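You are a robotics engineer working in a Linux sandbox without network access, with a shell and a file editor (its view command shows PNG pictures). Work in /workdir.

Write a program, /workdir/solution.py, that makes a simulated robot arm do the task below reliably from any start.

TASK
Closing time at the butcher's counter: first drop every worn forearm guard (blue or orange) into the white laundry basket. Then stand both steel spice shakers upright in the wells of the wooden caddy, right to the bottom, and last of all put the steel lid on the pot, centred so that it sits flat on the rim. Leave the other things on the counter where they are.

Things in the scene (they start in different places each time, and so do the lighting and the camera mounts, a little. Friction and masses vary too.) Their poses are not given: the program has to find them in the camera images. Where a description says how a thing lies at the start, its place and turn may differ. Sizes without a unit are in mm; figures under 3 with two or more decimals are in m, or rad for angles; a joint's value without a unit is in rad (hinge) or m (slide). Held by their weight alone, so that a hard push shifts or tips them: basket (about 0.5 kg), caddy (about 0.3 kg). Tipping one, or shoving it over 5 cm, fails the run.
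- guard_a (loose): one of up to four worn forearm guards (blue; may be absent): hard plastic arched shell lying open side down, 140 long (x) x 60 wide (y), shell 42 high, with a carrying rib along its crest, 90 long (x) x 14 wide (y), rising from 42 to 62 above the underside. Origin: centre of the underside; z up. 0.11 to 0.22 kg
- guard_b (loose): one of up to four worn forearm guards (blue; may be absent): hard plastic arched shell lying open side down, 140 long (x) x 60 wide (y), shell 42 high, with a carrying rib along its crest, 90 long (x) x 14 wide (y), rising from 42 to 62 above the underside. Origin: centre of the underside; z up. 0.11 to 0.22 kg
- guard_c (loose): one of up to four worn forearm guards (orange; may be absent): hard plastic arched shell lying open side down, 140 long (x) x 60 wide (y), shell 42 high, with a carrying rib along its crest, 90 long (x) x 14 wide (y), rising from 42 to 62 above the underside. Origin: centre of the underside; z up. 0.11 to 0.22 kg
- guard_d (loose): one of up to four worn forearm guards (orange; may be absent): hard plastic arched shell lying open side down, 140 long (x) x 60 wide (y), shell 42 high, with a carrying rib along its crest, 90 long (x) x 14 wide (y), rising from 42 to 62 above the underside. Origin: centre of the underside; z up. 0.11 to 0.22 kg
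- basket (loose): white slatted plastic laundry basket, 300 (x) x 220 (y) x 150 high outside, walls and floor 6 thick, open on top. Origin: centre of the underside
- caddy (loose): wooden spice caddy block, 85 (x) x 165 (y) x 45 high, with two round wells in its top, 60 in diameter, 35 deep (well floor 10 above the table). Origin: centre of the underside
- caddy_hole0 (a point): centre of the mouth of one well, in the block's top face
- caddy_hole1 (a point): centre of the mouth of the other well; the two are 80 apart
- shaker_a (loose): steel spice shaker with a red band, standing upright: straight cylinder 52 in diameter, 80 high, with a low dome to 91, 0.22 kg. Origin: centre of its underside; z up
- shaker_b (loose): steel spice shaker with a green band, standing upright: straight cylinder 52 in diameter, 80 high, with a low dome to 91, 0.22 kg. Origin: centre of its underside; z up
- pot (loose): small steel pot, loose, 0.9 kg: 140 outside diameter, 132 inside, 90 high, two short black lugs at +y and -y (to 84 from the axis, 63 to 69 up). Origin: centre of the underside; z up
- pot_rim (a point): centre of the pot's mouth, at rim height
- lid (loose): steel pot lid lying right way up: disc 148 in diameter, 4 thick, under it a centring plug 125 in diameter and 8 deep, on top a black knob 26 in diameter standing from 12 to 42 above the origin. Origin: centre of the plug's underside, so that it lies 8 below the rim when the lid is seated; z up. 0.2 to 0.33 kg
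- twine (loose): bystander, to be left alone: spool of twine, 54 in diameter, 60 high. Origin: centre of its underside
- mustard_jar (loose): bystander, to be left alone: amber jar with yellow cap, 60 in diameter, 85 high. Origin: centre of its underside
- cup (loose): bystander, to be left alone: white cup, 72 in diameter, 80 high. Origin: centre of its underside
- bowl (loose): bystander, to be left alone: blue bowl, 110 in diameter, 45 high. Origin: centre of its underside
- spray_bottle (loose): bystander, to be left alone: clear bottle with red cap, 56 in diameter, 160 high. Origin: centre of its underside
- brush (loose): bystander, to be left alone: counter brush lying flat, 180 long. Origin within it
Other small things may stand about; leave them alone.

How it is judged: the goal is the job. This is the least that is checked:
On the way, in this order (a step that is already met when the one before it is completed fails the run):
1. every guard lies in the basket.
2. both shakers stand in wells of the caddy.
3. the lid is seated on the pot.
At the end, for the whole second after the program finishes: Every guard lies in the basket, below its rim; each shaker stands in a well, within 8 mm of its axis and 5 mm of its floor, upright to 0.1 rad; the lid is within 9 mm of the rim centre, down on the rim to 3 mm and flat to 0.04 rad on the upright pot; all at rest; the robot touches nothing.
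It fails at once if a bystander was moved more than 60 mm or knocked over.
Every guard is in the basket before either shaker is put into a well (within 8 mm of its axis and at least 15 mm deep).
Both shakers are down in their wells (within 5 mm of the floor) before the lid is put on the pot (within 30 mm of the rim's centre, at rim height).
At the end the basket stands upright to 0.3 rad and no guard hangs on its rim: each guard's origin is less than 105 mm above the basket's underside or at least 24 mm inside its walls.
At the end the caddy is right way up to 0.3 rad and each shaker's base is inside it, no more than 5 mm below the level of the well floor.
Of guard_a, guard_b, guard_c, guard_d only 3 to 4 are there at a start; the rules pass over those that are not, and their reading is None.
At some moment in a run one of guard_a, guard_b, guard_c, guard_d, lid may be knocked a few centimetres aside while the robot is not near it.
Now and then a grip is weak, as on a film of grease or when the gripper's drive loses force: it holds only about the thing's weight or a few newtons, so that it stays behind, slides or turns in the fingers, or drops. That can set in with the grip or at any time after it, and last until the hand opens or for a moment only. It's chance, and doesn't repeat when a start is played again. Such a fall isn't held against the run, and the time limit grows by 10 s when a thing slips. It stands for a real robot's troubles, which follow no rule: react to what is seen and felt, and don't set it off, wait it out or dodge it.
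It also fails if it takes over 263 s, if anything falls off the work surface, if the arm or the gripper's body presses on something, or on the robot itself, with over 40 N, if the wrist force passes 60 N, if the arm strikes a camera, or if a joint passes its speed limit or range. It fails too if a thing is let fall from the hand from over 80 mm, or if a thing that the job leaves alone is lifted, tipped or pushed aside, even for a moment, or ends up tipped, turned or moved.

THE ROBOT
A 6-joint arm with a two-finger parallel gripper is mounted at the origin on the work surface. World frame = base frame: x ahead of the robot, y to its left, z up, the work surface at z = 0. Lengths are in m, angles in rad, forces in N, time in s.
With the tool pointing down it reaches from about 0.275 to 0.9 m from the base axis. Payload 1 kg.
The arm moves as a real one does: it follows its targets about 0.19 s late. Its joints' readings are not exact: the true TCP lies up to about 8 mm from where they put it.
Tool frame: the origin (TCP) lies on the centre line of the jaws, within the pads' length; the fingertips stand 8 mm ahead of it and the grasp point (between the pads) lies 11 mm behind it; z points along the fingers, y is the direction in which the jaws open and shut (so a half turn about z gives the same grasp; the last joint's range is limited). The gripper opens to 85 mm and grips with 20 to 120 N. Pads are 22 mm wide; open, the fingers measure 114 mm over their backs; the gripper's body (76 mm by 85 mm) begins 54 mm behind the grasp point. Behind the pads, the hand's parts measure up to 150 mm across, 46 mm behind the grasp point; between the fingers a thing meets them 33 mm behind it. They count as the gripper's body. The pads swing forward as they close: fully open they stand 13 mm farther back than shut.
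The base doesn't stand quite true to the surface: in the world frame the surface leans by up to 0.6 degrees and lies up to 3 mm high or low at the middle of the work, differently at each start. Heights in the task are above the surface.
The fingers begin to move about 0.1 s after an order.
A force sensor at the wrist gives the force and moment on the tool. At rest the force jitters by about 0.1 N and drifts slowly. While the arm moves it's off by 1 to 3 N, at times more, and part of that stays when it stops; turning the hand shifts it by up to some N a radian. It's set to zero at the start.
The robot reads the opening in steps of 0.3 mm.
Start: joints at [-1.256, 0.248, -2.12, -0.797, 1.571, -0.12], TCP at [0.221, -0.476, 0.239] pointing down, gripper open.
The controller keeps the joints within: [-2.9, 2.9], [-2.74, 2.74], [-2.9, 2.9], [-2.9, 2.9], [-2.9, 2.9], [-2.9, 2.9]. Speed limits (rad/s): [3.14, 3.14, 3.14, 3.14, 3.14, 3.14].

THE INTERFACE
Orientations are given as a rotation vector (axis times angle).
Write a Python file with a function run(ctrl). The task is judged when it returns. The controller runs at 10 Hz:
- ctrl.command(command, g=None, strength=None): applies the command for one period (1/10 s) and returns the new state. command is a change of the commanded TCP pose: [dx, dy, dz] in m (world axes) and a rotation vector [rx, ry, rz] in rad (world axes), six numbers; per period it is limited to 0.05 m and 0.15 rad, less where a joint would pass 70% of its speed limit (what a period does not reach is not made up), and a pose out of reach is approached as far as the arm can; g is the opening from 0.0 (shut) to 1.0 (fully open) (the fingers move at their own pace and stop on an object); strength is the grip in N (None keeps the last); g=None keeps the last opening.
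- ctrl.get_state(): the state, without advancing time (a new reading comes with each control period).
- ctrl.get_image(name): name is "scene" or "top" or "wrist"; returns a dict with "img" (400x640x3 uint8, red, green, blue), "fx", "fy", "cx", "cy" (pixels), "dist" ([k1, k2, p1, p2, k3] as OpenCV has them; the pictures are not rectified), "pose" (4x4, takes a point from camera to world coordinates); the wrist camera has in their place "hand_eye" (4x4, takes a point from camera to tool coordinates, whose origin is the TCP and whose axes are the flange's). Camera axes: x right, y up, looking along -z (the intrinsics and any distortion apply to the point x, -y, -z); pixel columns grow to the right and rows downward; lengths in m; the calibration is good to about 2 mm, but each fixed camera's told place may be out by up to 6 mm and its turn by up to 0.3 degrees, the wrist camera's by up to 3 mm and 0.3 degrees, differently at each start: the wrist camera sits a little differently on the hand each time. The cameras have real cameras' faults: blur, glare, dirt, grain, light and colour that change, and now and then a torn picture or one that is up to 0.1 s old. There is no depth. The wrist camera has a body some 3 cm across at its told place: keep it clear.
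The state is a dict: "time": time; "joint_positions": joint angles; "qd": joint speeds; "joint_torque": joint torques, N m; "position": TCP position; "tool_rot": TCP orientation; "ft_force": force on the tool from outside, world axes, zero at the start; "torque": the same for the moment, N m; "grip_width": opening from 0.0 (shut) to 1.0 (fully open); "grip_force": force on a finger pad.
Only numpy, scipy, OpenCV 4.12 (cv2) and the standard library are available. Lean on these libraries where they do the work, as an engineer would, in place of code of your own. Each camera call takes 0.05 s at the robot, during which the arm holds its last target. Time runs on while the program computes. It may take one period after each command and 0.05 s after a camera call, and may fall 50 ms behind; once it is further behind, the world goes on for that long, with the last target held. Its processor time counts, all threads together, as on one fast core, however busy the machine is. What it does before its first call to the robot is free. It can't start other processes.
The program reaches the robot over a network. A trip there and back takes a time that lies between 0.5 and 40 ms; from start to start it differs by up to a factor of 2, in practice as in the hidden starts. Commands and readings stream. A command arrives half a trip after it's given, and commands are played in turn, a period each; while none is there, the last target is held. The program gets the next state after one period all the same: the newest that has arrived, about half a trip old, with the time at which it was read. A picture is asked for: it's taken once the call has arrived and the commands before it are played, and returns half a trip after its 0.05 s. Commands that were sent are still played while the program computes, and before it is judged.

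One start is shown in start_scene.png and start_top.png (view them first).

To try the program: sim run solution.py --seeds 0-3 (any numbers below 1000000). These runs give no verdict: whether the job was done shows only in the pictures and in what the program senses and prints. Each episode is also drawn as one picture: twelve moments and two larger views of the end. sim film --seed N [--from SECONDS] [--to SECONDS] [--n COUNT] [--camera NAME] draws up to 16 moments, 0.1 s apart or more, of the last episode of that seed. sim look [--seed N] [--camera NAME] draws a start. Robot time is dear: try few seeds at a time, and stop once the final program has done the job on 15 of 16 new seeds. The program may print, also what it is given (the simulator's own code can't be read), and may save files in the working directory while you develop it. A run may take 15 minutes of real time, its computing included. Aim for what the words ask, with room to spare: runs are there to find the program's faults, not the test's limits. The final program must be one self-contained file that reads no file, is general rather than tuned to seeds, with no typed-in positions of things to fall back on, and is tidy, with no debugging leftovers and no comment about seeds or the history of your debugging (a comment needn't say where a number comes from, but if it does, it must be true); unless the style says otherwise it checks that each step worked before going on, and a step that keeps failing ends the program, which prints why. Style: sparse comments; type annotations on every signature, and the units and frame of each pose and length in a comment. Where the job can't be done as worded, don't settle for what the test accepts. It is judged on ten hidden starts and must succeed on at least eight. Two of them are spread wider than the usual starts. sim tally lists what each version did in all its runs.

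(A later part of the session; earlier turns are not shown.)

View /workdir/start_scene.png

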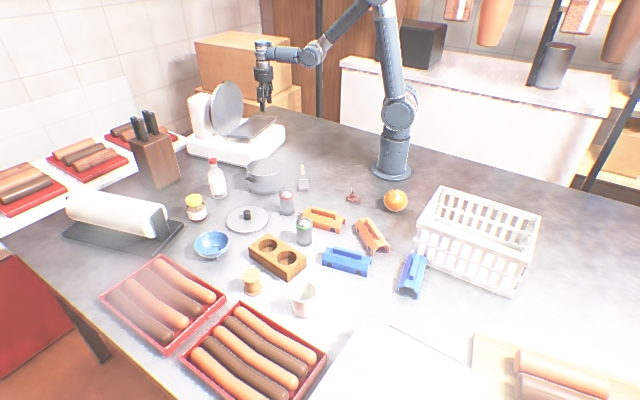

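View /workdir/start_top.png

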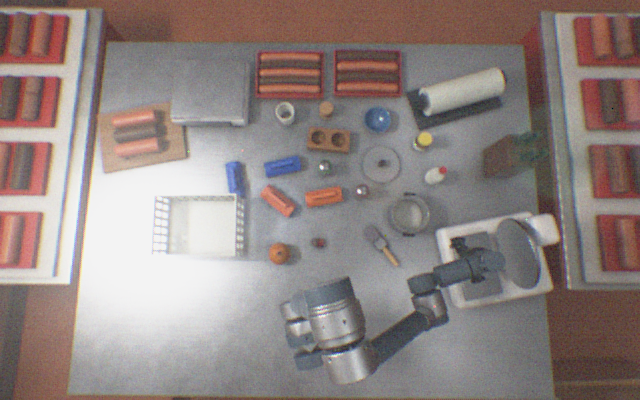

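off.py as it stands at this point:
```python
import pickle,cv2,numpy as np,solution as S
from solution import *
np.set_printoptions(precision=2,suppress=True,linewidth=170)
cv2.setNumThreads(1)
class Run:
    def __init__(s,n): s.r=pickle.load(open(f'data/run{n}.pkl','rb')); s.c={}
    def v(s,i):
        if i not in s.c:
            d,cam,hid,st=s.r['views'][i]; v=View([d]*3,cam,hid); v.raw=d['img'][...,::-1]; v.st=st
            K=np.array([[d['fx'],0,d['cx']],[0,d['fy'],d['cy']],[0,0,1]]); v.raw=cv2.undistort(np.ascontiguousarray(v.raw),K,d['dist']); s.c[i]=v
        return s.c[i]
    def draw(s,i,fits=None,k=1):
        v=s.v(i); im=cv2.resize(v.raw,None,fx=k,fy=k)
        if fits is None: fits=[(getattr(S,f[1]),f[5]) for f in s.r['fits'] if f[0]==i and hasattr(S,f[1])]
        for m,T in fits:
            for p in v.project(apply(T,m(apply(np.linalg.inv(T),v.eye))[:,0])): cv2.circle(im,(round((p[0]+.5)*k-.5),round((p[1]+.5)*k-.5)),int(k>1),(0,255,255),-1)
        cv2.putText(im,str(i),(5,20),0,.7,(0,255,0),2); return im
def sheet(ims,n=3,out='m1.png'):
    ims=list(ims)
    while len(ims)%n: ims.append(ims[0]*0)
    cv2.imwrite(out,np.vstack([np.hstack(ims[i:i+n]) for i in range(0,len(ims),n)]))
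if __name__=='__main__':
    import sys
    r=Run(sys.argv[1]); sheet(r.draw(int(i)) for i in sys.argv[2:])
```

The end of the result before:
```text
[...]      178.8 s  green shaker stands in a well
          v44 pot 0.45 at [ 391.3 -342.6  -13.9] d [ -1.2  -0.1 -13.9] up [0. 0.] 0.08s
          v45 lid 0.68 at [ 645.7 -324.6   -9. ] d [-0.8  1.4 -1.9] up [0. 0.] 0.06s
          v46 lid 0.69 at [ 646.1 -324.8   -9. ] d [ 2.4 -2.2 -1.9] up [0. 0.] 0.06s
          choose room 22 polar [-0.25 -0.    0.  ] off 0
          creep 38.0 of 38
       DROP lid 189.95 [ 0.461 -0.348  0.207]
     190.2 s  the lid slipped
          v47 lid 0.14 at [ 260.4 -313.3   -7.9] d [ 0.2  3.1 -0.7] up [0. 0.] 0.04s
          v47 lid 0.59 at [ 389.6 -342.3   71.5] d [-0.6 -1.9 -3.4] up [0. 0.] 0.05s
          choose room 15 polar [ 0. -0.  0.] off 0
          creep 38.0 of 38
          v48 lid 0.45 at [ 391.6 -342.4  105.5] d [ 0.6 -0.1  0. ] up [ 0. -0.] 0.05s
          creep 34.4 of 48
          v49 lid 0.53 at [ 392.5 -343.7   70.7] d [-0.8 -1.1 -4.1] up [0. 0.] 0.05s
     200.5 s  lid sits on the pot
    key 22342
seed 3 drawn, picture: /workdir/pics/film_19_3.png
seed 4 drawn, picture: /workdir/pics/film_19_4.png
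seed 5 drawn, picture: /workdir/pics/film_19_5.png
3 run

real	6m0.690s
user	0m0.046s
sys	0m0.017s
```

```bash
cd /workdir; cat > lg.py <<'E'
from off import *
import sys
r=Run(sys.argv[1]); a,b=map(float,sys.argv[2:4])
for st,tg,h in r.r['states']:
    if a<st['time']<b: print(round(st['time'],1),(tg*1e3).round(0),(st['position']*1e3).round(0),st['ft_force'].round(1),round(st['grip_width']*85,1),round(st['grip_force']),st['joint_positions'])
E
python3 - <<'E'
from off import *
a,b,c=Run(3),Run(4),Run(5)
print([(round(s['time'],1),s['ft_force'].round()) for s,_,_ in c.r['states'] if np.linalg.norm(s['ft_force'])>12])
sheet([a.draw(28),a.draw(29),a.draw(42),b.draw(26),b.draw(27),b.draw(38),c.draw(11),c.draw(20),c.draw(44)])
E
python3 lg.py 4 82 96 | awk 'NR%2'
```

View /workdir/m1.png

```text
[(73.3, array([ 1., -7., 26.])), (73.4, array([ -3., -11.,  37.])), (73.5, array([ -4., -12.,  41.])), (73.6, array([ -3., -12.,  41.])), (73.7, array([ -4., -13.,  42.])), (73.8, array([ -3., -13.,  15.]))]
82.1 [484.  -8. 194.] [489.  -3. 197.] [-0.2  0.2 -0.6] 74.0 0 [-0.15  0.3  -2.36 -1.19  1.6   1.11]
82.3 [477. -14. 194.] [484.  -8. 197.] [-0.   0.2 -0.9] 74.0 0 [-0.17  0.31 -2.42 -1.33  1.62  0.96]
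82.5 [470. -19. 194.] [478. -13. 197.] [ 0.7 -0.1 -0.7] 74.0 0 [-0.19  0.35 -2.49 -1.5   1.65  0.79]
82.7 [463. -25. 194.] [472. -19. 197.] [ 0.3 -0.1 -0.9] 74.0 0 [-0.23  0.4  -2.56 -1.7   1.68  0.61]
82.9 [456. -31. 194.] [465. -25. 197.] [ 0.3 -0.8 -0.1] 74.0 0 [-0.26  0.48 -2.63 -1.92  1.72  0.42]
83.1 [448. -36. 194.] [458. -31. 197.] [ 0.6 -0.1 -0.3] 74.0 0 [-0.3   0.59 -2.69 -2.17  1.76  0.23]
83.3 [442. -40. 194.] [451. -36. 197.] [ 1.5 -1.1 -0.5] 74.0 0 [-0.34  0.73 -2.73 -2.41  1.81  0.05]
83.5 [436. -44. 194.] [445. -41. 196.] [ 1.1 -1.3 -0.3] 74.0 0 [-0.38  0.87 -2.77 -2.65  1.86 -0.11]
83.7 [432. -47. 194.] [439. -45. 196.] [ 1.2 -1.6 -1. ] 74.0 0 [-0.41  0.99 -2.78 -2.83  1.91 -0.25]
83.9 [429. -49. 194.] [440. -50. 200.] [ 1.6 -1.1 -0.4] 74.0 0 [-0.44  1.02 -2.78 -2.89  1.94 -0.35]
84.1 [428. -49. 194.] [443. -53. 204.] [ 1.6 -1.  -0.2] 74.0 0 [-0.45  1.02 -2.77 -2.9   1.96 -0.42]
84.3 [428. -49. 176.] [445. -55. 202.] [ 1.5 -1.2  0.3] 74.0 0 [-0.46  1.03 -2.76 -2.9   1.97 -0.44]
84.5 [428. -49. 132.] [452. -59. 182.] [ 1.  -1.   0.3] 74.0 0 [-0.46  1.08 -2.72 -2.9   1.97 -0.45]
84.7 [428. -49.  84.] [464. -65. 145.] [ 0.8 -1.1 -0.1] 74.0 0 [-0.46  1.18 -2.64 -2.9   1.97 -0.45]
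84.9 [428. -49.  50.] [473. -69. 104.] [ 2.  -0.3 -0.2] 74.0 0 [-0.46  1.28 -2.54 -2.9   1.97 -0.46]
85.1 [428. -49.  45.] [478. -71.  77.] [ 2.  -0.8 -0.5] 74.0 0 [-0.46  1.35 -2.48 -2.9   1.97 -0.46]
85.3 [428. -49.  45.] [479. -71.  71.] [ 1.9 -1.1 -0.2] 74.0 0 [-0.46  1.36 -2.47 -2.9   1.97 -0.46]
85.5 [430. -49.  43.] [479. -70.  70.] [ 1.6 -1.2 -0.1] 74.0 0 [-0.46  1.36 -2.47 -2.9   1.97 -0.46]
85.7 [434. -49.  38.] [483. -70.  70.] [ 1.7 -1.   0.1] 74.0 0 [-0.45  1.37 -2.45 -2.9   1.97 -0.45]
85.9 [439. -48.  34.] [487. -69.  66.] [ 2.  -1.3 -0.3] 74.0 0 [-0.44  1.37 -2.44 -2.89  1.96 -0.45]
86.1 [443. -47.  29.] [491. -69.  60.] [ 2.1 -0.9 -0.3] 74.0 0 [-0.44  1.38 -2.42 -2.87  1.96 -0.44]
86.3 [448. -47.  25.] [496. -68.  55.] [ 1.9 -1.4 -0.3] 74.0 0 [-0.43  1.38 -2.4  -2.85  1.95 -0.44]
86.5 [451. -46.  21.] [501. -66.  52.] [-1.1  0.6  7.7] 74.0 4 [-0.42  1.38 -2.38 -2.84  1.96 -0.43]
86.7 [459. -45.  13.] [508. -64.  47.] [1.8 3.  8.6] 74.0 4 [-0.41  1.39 -2.35 -2.83  1.96 -0.42]
86.9 [459. -45.  13.] [510. -65.  41.] [1.8 1.  2.1] 61.3 1 [-0.41  1.39 -2.33 -2.81  1.94 -0.42]
87.1 [459. -45.  13.] [511. -66.  40.] [-0.3 -1.   5.4] 46.2 59 [-0.41  1.4  -2.33 -2.81  1.94 -0.42]
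87.3 [456. -46.  17.] [511. -66.  40.] [-0.3 -1.   5.7] 46.2 60 [-0.41  1.4  -2.33 -2.81  1.94 -0.42]
87.5 [438. -48.  35.] [503. -66.  41.] [ 2.5 -0.7 -3.2] 46.2 60 [-0.42  1.39 -2.36 -2.82  1.94 -0.43]
87.7 [426. -50.  47.] [487. -69.  58.] [ 1.6 -1.8 -2.4] 46.2 63 [-0.44  1.38 -2.43 -2.86  1.96 -0.45]
87.9 [426. -50.  66.] [480. -70.  71.] [ 2.2 -1.2 -3.4] 46.2 63 [-0.45  1.36 -2.47 -2.89  1.97 -0.46]
88.1 [426. -50. 106.] [479. -71.  99.] [ 1.5 -1.1 -2.7] 46.2 63 [-0.46  1.28 -2.52 -2.87  1.97 -0.46]
88.3 [426. -50. 139.] [480. -71. 137.] [ 2.  -1.2 -2.2] 46.2 63 [-0.46  1.15 -2.58 -2.8   1.97 -0.46]
88.5 [426. -49. 144.] [479. -71. 165.] [ 1.7 -1.1 -1.7] 46.2 63 [-0.46  1.04 -2.62 -2.73  1.97 -0.46]
88.7 [428. -49. 145.] [479. -72. 170.] [ 1.9 -1.7 -2.6] 46.2 63 [-0.46  1.01 -2.63 -2.7   1.96 -0.47]
88.9 [432. -47. 146.] [480. -70. 170.] [ 1.3 -0.9 -2.3] 46.2 63 [-0.44  0.99 -2.63 -2.68  1.93 -0.51]
89.1 [437. -45. 147.] [484. -67. 171.] [ 1.9 -1.4 -1.9] 46.2 63 [-0.4   0.97 -2.62 -2.65  1.87 -0.58]
89.3 [443. -42. 148.] [489. -65. 172.] [ 2.1 -0.5 -1.7] 46.2 62 [-0.36  0.94 -2.6  -2.6   1.79 -0.67]
89.5 [450. -38. 150.] [495. -62. 173.] [ 2.4 -0.6 -1.1] 46.2 62 [-0.31  0.9  -2.58 -2.55  1.7  -0.79]
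89.7 [457. -34. 152.] [502. -58. 175.] [ 2.9 -0.2 -1.7] 46.2 63 [-0.25  0.86 -2.56 -2.48  1.59 -0.92]
89.9 [465. -30. 153.] [509. -54. 176.] [ 3.   1.  -0.9] 46.2 63 [-0.19  0.83 -2.53 -2.4   1.48 -1.06]
90.1 [473. -25. 155.] [517. -49. 178.] [ 2.7  1.2 -0.8] 46.2 63 [-0.13  0.81 -2.5  -2.32  1.37 -1.22]
90.3 [481. -21. 157.] [524. -45. 179.] [ 3.3  1.3 -1.2] 46.2 63 [-0.08  0.78 -2.46 -2.24  1.26 -1.37]
90.5 [488. -16. 159.] [532. -40. 181.] [ 3.6  1.3 -1.5] 46.2 63 [-0.03  0.77 -2.42 -2.16  1.16 -1.53]
90.7 [495. -12. 161.] [539. -35. 182.] [ 3.5  1.9 -1.5] 46.2 63 [ 0.01  0.76 -2.39 -2.08  1.07 -1.67]
90.9 [501.  -8. 162.] [545. -31. 183.] [ 3.3  2.8 -1.6] 46.2 63 [ 0.05  0.76 -2.35 -2.    0.99 -1.81]
91.1 [505.  -5. 163.] [551. -27. 184.] [ 3.1  3.2 -1.9] 46.2 63 [ 0.08  0.75 -2.32 -1.94  0.92 -1.92]
91.3 [509.  -2. 164.] [555. -24. 185.] [ 3.7  3.8 -2.8] 46.2 63 [ 0.1   0.75 -2.3  -1.89  0.87 -2.02]
91.5 [510.  -1. 164.] [559. -22. 186.] [ 3.6  3.4 -3.2] 46.2 63 [ 0.11  0.75 -2.28 -1.85  0.84 -2.08]
91.7 [511.  -1. 159.] [562. -22. 189.] [ 3.3  3.5 -3.3] 46.2 63 [ 0.12  0.75 -2.27 -1.83  0.82 -2.11]
91.9 [511.  -1. 129.] [563. -22. 180.] [ 3.7  3.9 -2.4] 46.2 63 [ 0.12  0.78 -2.26 -1.85  0.81 -2.12]
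92.1 [511.  -1.  93.] [564. -22. 150.] [ 4.1  3.4 -2.8] 46.2 63 [ 0.12  0.87 -2.24 -1.93  0.81 -2.12]
92.3 [511.  -1.  75.] [563. -22. 116.] [ 4.4  3.7 -3.1] 46.2 63 [ 0.12  0.97 -2.22 -2.    0.81 -2.12]
92.5 [511.  -1.  75.] [563. -22. 103.] [ 3.5  3.7 -3.1] 46.2 63 [ 0.12  1.01 -2.21 -2.03  0.81 -2.12]
92.7 [511.  -1.  75.] [563. -22. 102.] [ 3.5  3.6 -2.8] 46.2 63 [ 0.12  1.02 -2.2  -2.04  0.81 -2.12]
92.9 [511.  -1.  72.] [563. -22. 101.] [ 3.6  3.6 -2.7] 46.2 63 [ 0.12  1.02 -2.2  -2.04  0.81 -2.12]
93.1 [511.  -1.  68.] [563. -22.  97.] [ 3.9  3.5 -2.7] 46.2 63 [ 0.12  1.03 -2.2  -2.05  0.81 -2.12]
93.3 [511.  -1.  65.] [563. -22.  94.] [ 3.7  3.8 -2.9] 46.2 63 [ 0.12  1.04 -2.2  -2.05  0.81 -2.12]
93.5 [511.  -1.  61.] [563. -22.  90.] [ 3.8  3.6 -3.1] 46.2 63 [ 0.12  1.05 -2.19 -2.06  0.81 -2.12]
93.7 [511.  -1.  58.] [563. -22.  87.] [ 3.6  3.9 -2.7] 46.2 63 [ 0.12  1.06 -2.19 -2.06  0.81 -2.12]
93.9 [511.  -1.  54.] [563. -22.  83.] [ 3.7  4.  -2.8] 46.2 63 [ 0.12  1.08 -2.18 -2.07  0.81 -2.12]
94.1 [511.  -1.  51.] [563. -22.  80.] [ 3.8  3.9 -3. ] 46.2 63 [ 0.12  1.09 -2.18 -2.08  0.81 -2.12]
94.3 [511.  -1.  47.] [563. -22.  76.] [ 3.7  3.9 -2.6] 46.2 63 [ 0.12  1.1  -2.18 -2.08  0.81 -2.12]
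94.5 [511.  -1.  44.] [563. -22.  73.] [ 3.8  3.7 -2.8] 46.2 63 [ 0.12  1.11 -2.17 -2.09  0.81 -2.12]
94.7 [511.  -1.  40.] [563. -22.  69.] [ 3.8  3.8 -2.8] 46.2 63 [ 0.12  1.12 -2.17 -2.09  0.81 -2.12]
94.9 [511.  -1.  40.] [563. -22.  66.] [ 3.8  3.8 -2.9] 46.2 63 [ 0.12  1.12 -2.16 -2.1   0.81 -2.12]
95.1 [511.  -1.  40.] [563. -22.  66.] [ 3.7  3.7 -2.8] 46.2 63 [ 0.12  1.12 -2.16 -2.1   0.81 -2.12]
95.3 [511.  -1.  40.] [564. -22.  67.] [ 3.5  3.6 -1.1] 72.9 0 [ 0.12  1.12 -2.16 -2.1   0.81 -2.12]
95.5 [511.  -1.  40.] [564. -22.  67.] [ 4.   3.7 -0.5] 74.0 0 [ 0.12  1.12 -2.16 -2.1   0.81 -2.12]
95.7 [505.  10.  53.] [563. -21.  67.] [ 3.9  2.8 -1.5] 74.0 0 [ 0.12  1.12 -2.17 -2.1   0.81 -2.11]
95.9 [495.  27.  72.] [556.  -8.  81.] [ 4.3  3.1 -1.5] 74.0 0 [ 0.15  1.07 -2.2  -2.06  0.8  -2.08]
```

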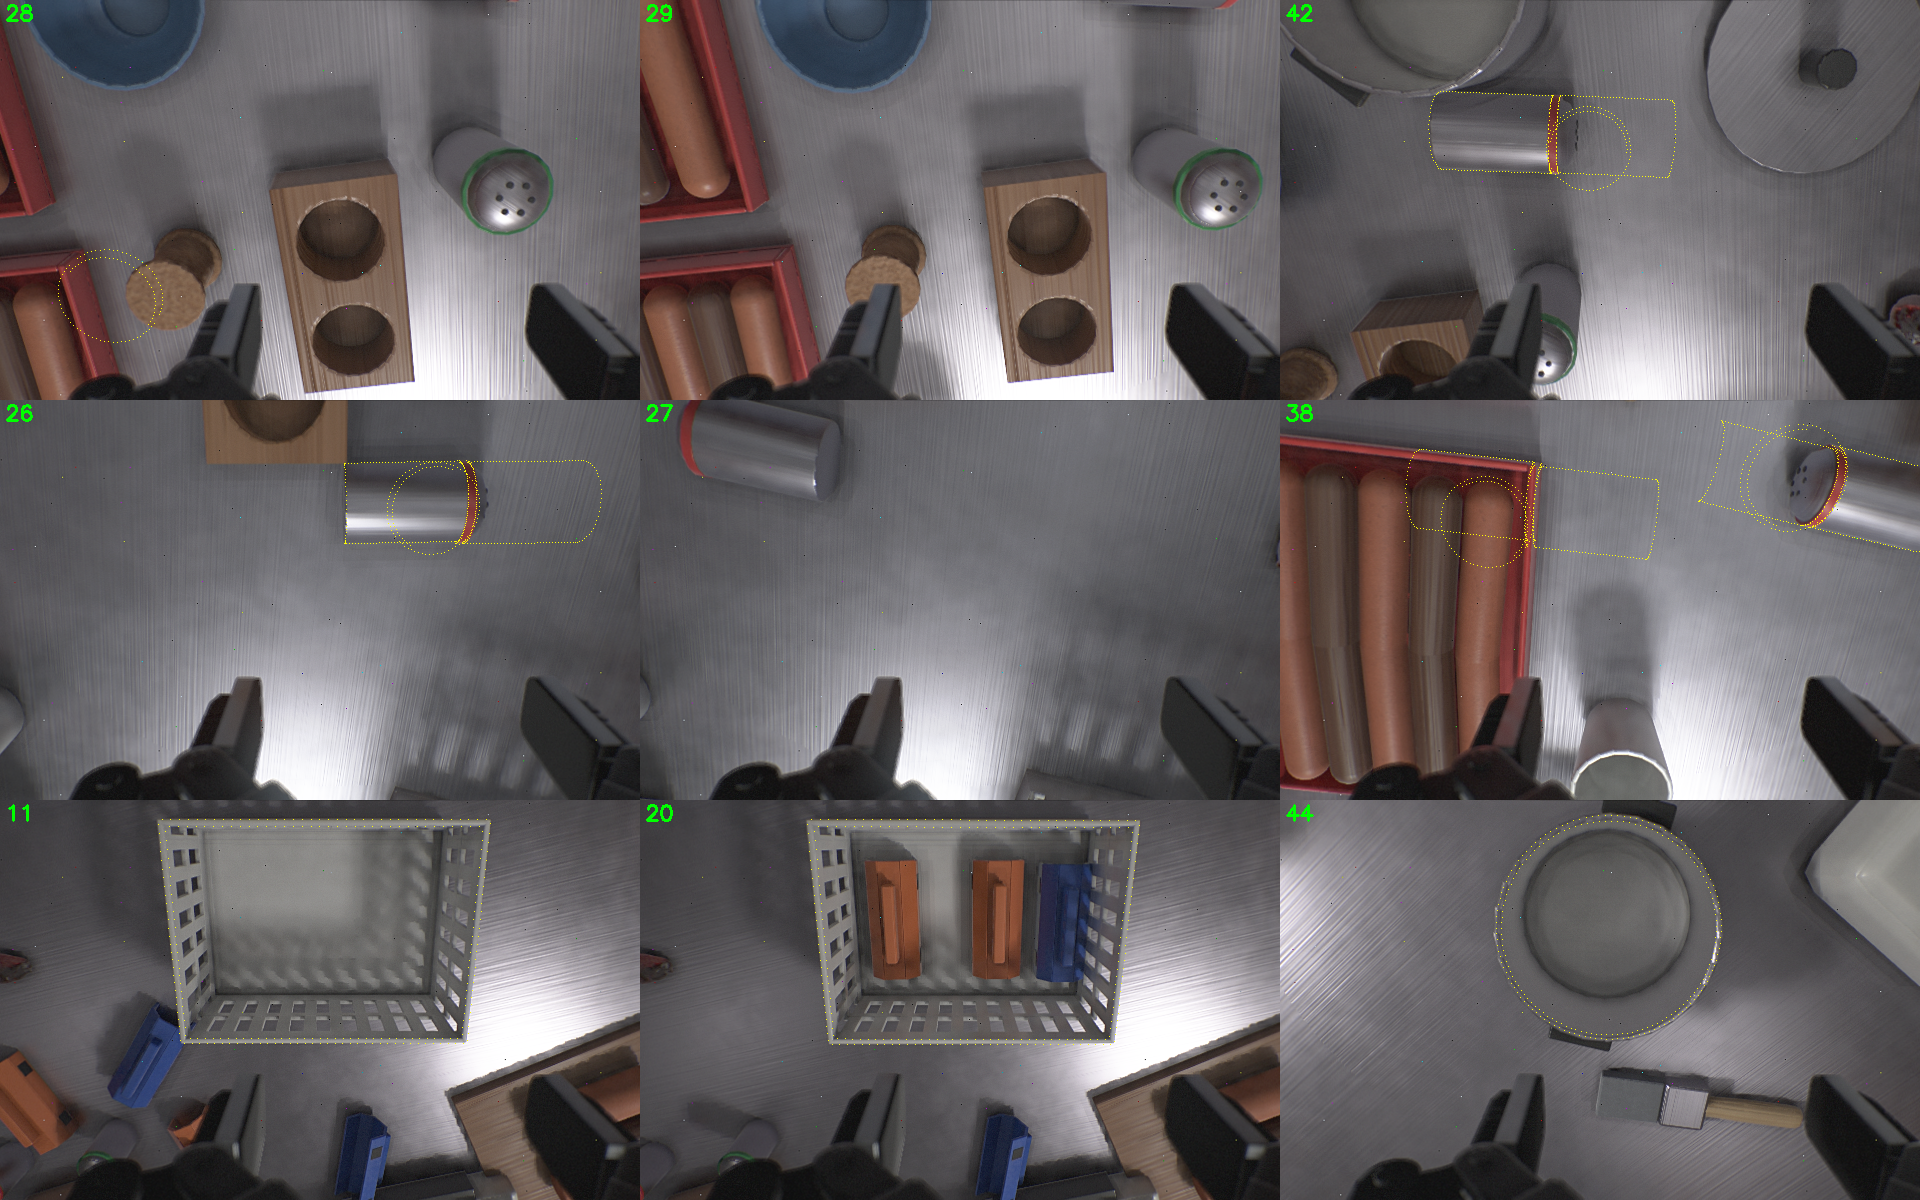

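```bash
cd /workdir; python3 - <<'E'
from off import *
from scipy.optimize import least_squares
np.set_printoptions(precision=4)
St=[s for n in (3,4,5) for s,_,_ in Run(n).r['states']][::5]
q=np.array([s['joint_positions'] for s in St]); P=np.array([s['position'] for s in St]); Z=Rotation.from_rotvec([s['tool_rot'] for s in St]).as_matrix()
def fk(x):
    d1,a2,a3,d4,d5,d6=x; t2=q[:,1]; t3=t2-q[:,2]; t4=t3+q[:,3]
    u=a2*np.sin(t2)+a3*np.sin(t3)+d5*np.sin(t4); z=d1+a2*np.cos(t2)+a3*np.cos(t3)+d5*np.cos(t4)
    return np.c_[u*np.cos(q[:,0])-d4*np.sin(q[:,0]),u*np.sin(q[:,0])+d4*np.cos(q[:,0]),z]+d6*Z[:,:,2]
r=least_squares(lambda x:(fk(x)-P).ravel(),[.2,.6,.5,.06,.15,.3]); print(r.x,np.abs(r.fun).max(),q.min(0),q.max(0))
rows=[];prof=[]
for n in (0,1,2,3,4,5):
    R=Run(n)
    for i,m,g,a,k,f,s in R.r['fits']:
        if m=='pot_model':
            v=R.v(i); an=np.linspace(0,2*np.pi,640); rr=np.linspace(.04,.08,161)
            pts=np.dstack([rr[:,None]*np.cos(an),rr[:,None]*np.sin(an),np.full((161,640),.09)])
            rows.append(cv2.remap(v.raw,v.project(apply(f,pts)),None,1)); cv2.putText(rows[-1],f'{n} {s:.2f}',(5,20),0,.6,(0,255,0),2); rows[-1][[104,120],::8]=(0,255,255)
sheet(rows,2)
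E
```

View /workdir/m1.png

```text
[0.2957 0.4142 0.3346 0.0629 0.1859 0.2188] 3.3306690738754696e-16 [-1.2561 -0.1203 -2.7816 -2.8959  0.785  -2.7508] [ 0.8243  1.4741 -0.4922  0.7266  2.0429  2.0042]
```

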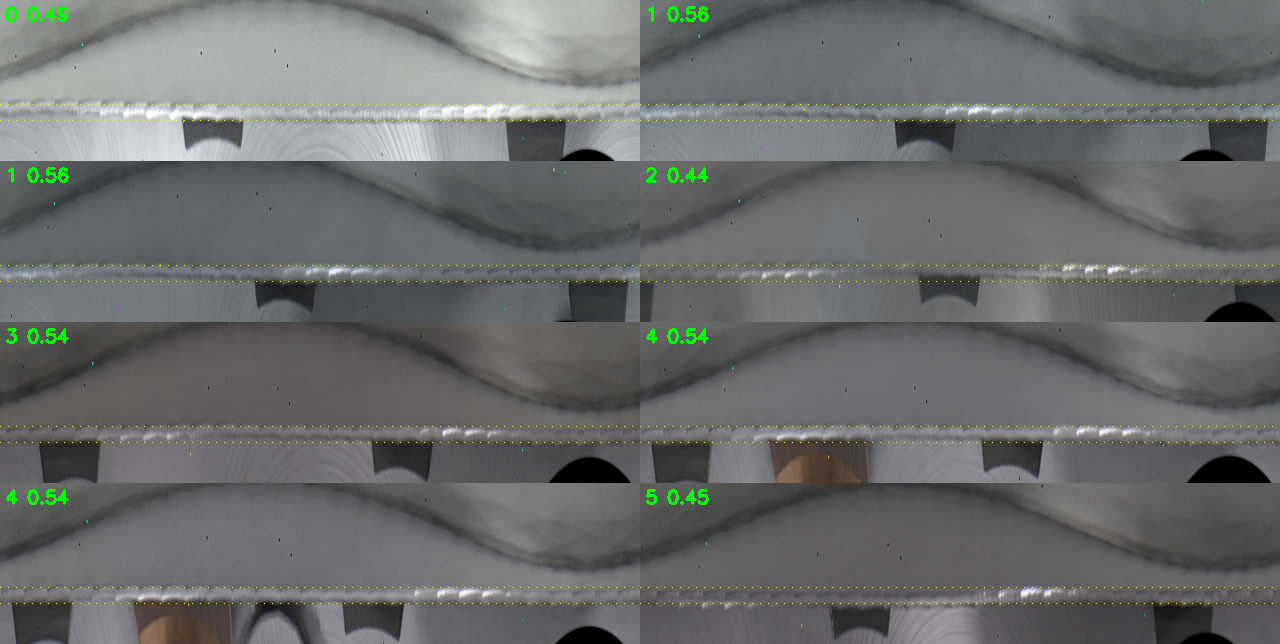

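```bash
cd /workdir; python3 - <<'E'
from off import *
cases=[]
for n in (0,1,2,3,4,5):
    R=Run(n)
    for i,m,g,a,k,f,s in R.r['fits']:
        if m=='pot_model': cases.append((n,R.v(i),g,f))
        if m=='lid_model' and s>.4:
            f2,s2=fit(R.v(i),lid_model,f,.004,.006,tilt=.1); print(n,i,(f2[:3,3]*1e3).round(1),f2[:2,2].round(3),round(s2,2))
def M(rs,fl=()): return lambda e: np.concatenate([circle(r,.09,count=120) for r in rs]+[circle(r,z,count=120) for r,z in fl])
for name,m in dict(a=M((.0662,.0693)),b=M((.066,.068,.070)),c=M((.0658,.0671,.0684,.0697)),d=M((.066,.0678,.0696),[(.0655,.005)]),e=M((.066,.0678,.0696),[(.066,.005),(.064,.005)])).items():
    o=[(fit(v,m,g,.014,.012),f) for n,v,g,f in cases]
    print(name,*[f'{((f2-f)[:3,3]*1e3).round(1)}{s:.2f}' for (f2,s),f in o])
E
```

```text
0 31 [ 663.  -259.6   -3.2] [ 0.01 -0.03] 0.73
0 32 [ 428.3 -241.4  118.1] [ 0.02 -0.01] 0.53
0 33 [ 428.5 -241.    77.7] [ 0.01 -0.01] 0.58
1 43 [ 507.7 -383.9   -4.3] [ 0.01 -0.01] 0.73
1 44 [ 464.1 -363.4   -3.6] [ 0.01 -0.01] 0.74
1 46 [ 324.6 -279.7  116. ] [0.01 0.  ] 0.53
1 47 [ 322.8 -278.8   77.7] [ 0.01 -0.01] 0.59
2 31 [ 374.6 -332.6   -6.4] [ 0.01 -0.03] 0.72
2 32 [ 374.3 -332.4   -7.1] [ 0.01 -0.03] 0.73
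2 33 [ 619.7 -249.   113.2] [ 0.01 -0.  ] 0.5
2 34 [ 621.2 -249.5   75.6] [ 0.   -0.02] 0.55
2 34 [ 621.1 -249.4   75.1] [ 0.01 -0.03] 0.55
3 55 [ 356.6 -227.3   -6.2] [ 0.   -0.03] 0.73
3 56 [ 355.8 -227.6   -6.6] [ 0.   -0.03] 0.74
3 57 [ 577.5 -308.6   82.1] [ 0.19 -0.07] 0.57
3 58 [ 595.9 -314.2  113.8] [0.01 0.01] 0.57
3 59 [ 596.  -313.7   74.3] [ 0.   -0.01] 0.62
4 50 [ 396.4 -313.6   -2.6] [ 0.01 -0.02] 0.74
4 51 [ 618.  -332.3   80.3] [ 0.08 -0.05] 0.61
4 52 [ 620.3 -332.4  112.6] [ 0.11 -0.  ] 0.54
4 53 [ 459.9 -252.9   -3.3] [ 0.01 -0.02] 0.73
4 55 [ 624.4 -332.2  114.6] [ 0.02 -0.01] 0.52
4 56 [ 625.5 -332.8   77.1] [ 0.01 -0.01] 0.64
5 45 [ 645.6 -324.6   -9.4] [ 0.   -0.01] 0.69
5 46 [ 646.  -324.7   -9.4] [ 0.   -0.01] 0.7
5 47 [ 389.5 -342.1   70.7] [ 0.01 -0.01] 0.63
5 48 [ 392.5 -342.2  107.4] [ 0.02 -0.03] 0.48
5 49 [ 392.2 -343.5   70.4] [ 0.01 -0.01] 0.56
a [0. 0. 0.]0.49 [0. 0. 0.]0.56 [0. 0. 0.]0.56 [0. 0. 0.]0.44 [0. 0. 0.]0.54 [0. 0. 0.]0.54 [0. 0. 0.]0.54 [0. 0. 0.]0.45
b [-0.9 -0.2  0.8]0.45 [-0.6  0.2 -0.8]0.48 [-0.6  0.1 -0.8]0.48 [ 0.2 -0.4 -3. ]0.42 [ 0.4 -0.4  0.8]0.46 [ 0.4 -0.1  0.8]0.45 [ 0.2 -0.2  1.1]0.44 [0.4 0.2 1.2]0.40
c [-0.7 -0.1  0.8]0.43 [ 0.2 -0.8  1.5]0.46 [ 0.1 -0.8  1.5]0.46 [ 0.3 -0.5 -1.1]0.39 [ 0.3 -0.2 -0.4]0.45 [ 0.5 -0.3  0.8]0.45 [ 0.3 -0.3  1.1]0.44 [0.6 0.6 5.3]0.38
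d [-0.6 -0.3  1.9]0.47 [-0.3 -0.   0.4]0.50 [-0.5  0.   0. ]0.51 [0.3 0.4 2.3]0.43 [ 0.8 -0.6  2.3]0.48 [ 0.  -0.1  0.8]0.47 [-0.  -0.2  1.1]0.46 [0.5 0.2 1.5]0.44
e [-0.6 -0.2  1.9]0.47 [-0.3 -0.1  0.4]0.49 [-0.3 -0.   0.4]0.49 [0.9 0.4 1.5]0.43 [ 0.8 -0.5  1.9]0.47 [ 0.7 -0.2  1.9]0.48 [ 0.2 -0.3  1.9]0.47 [0.4 0.1 1.5]0.45
```

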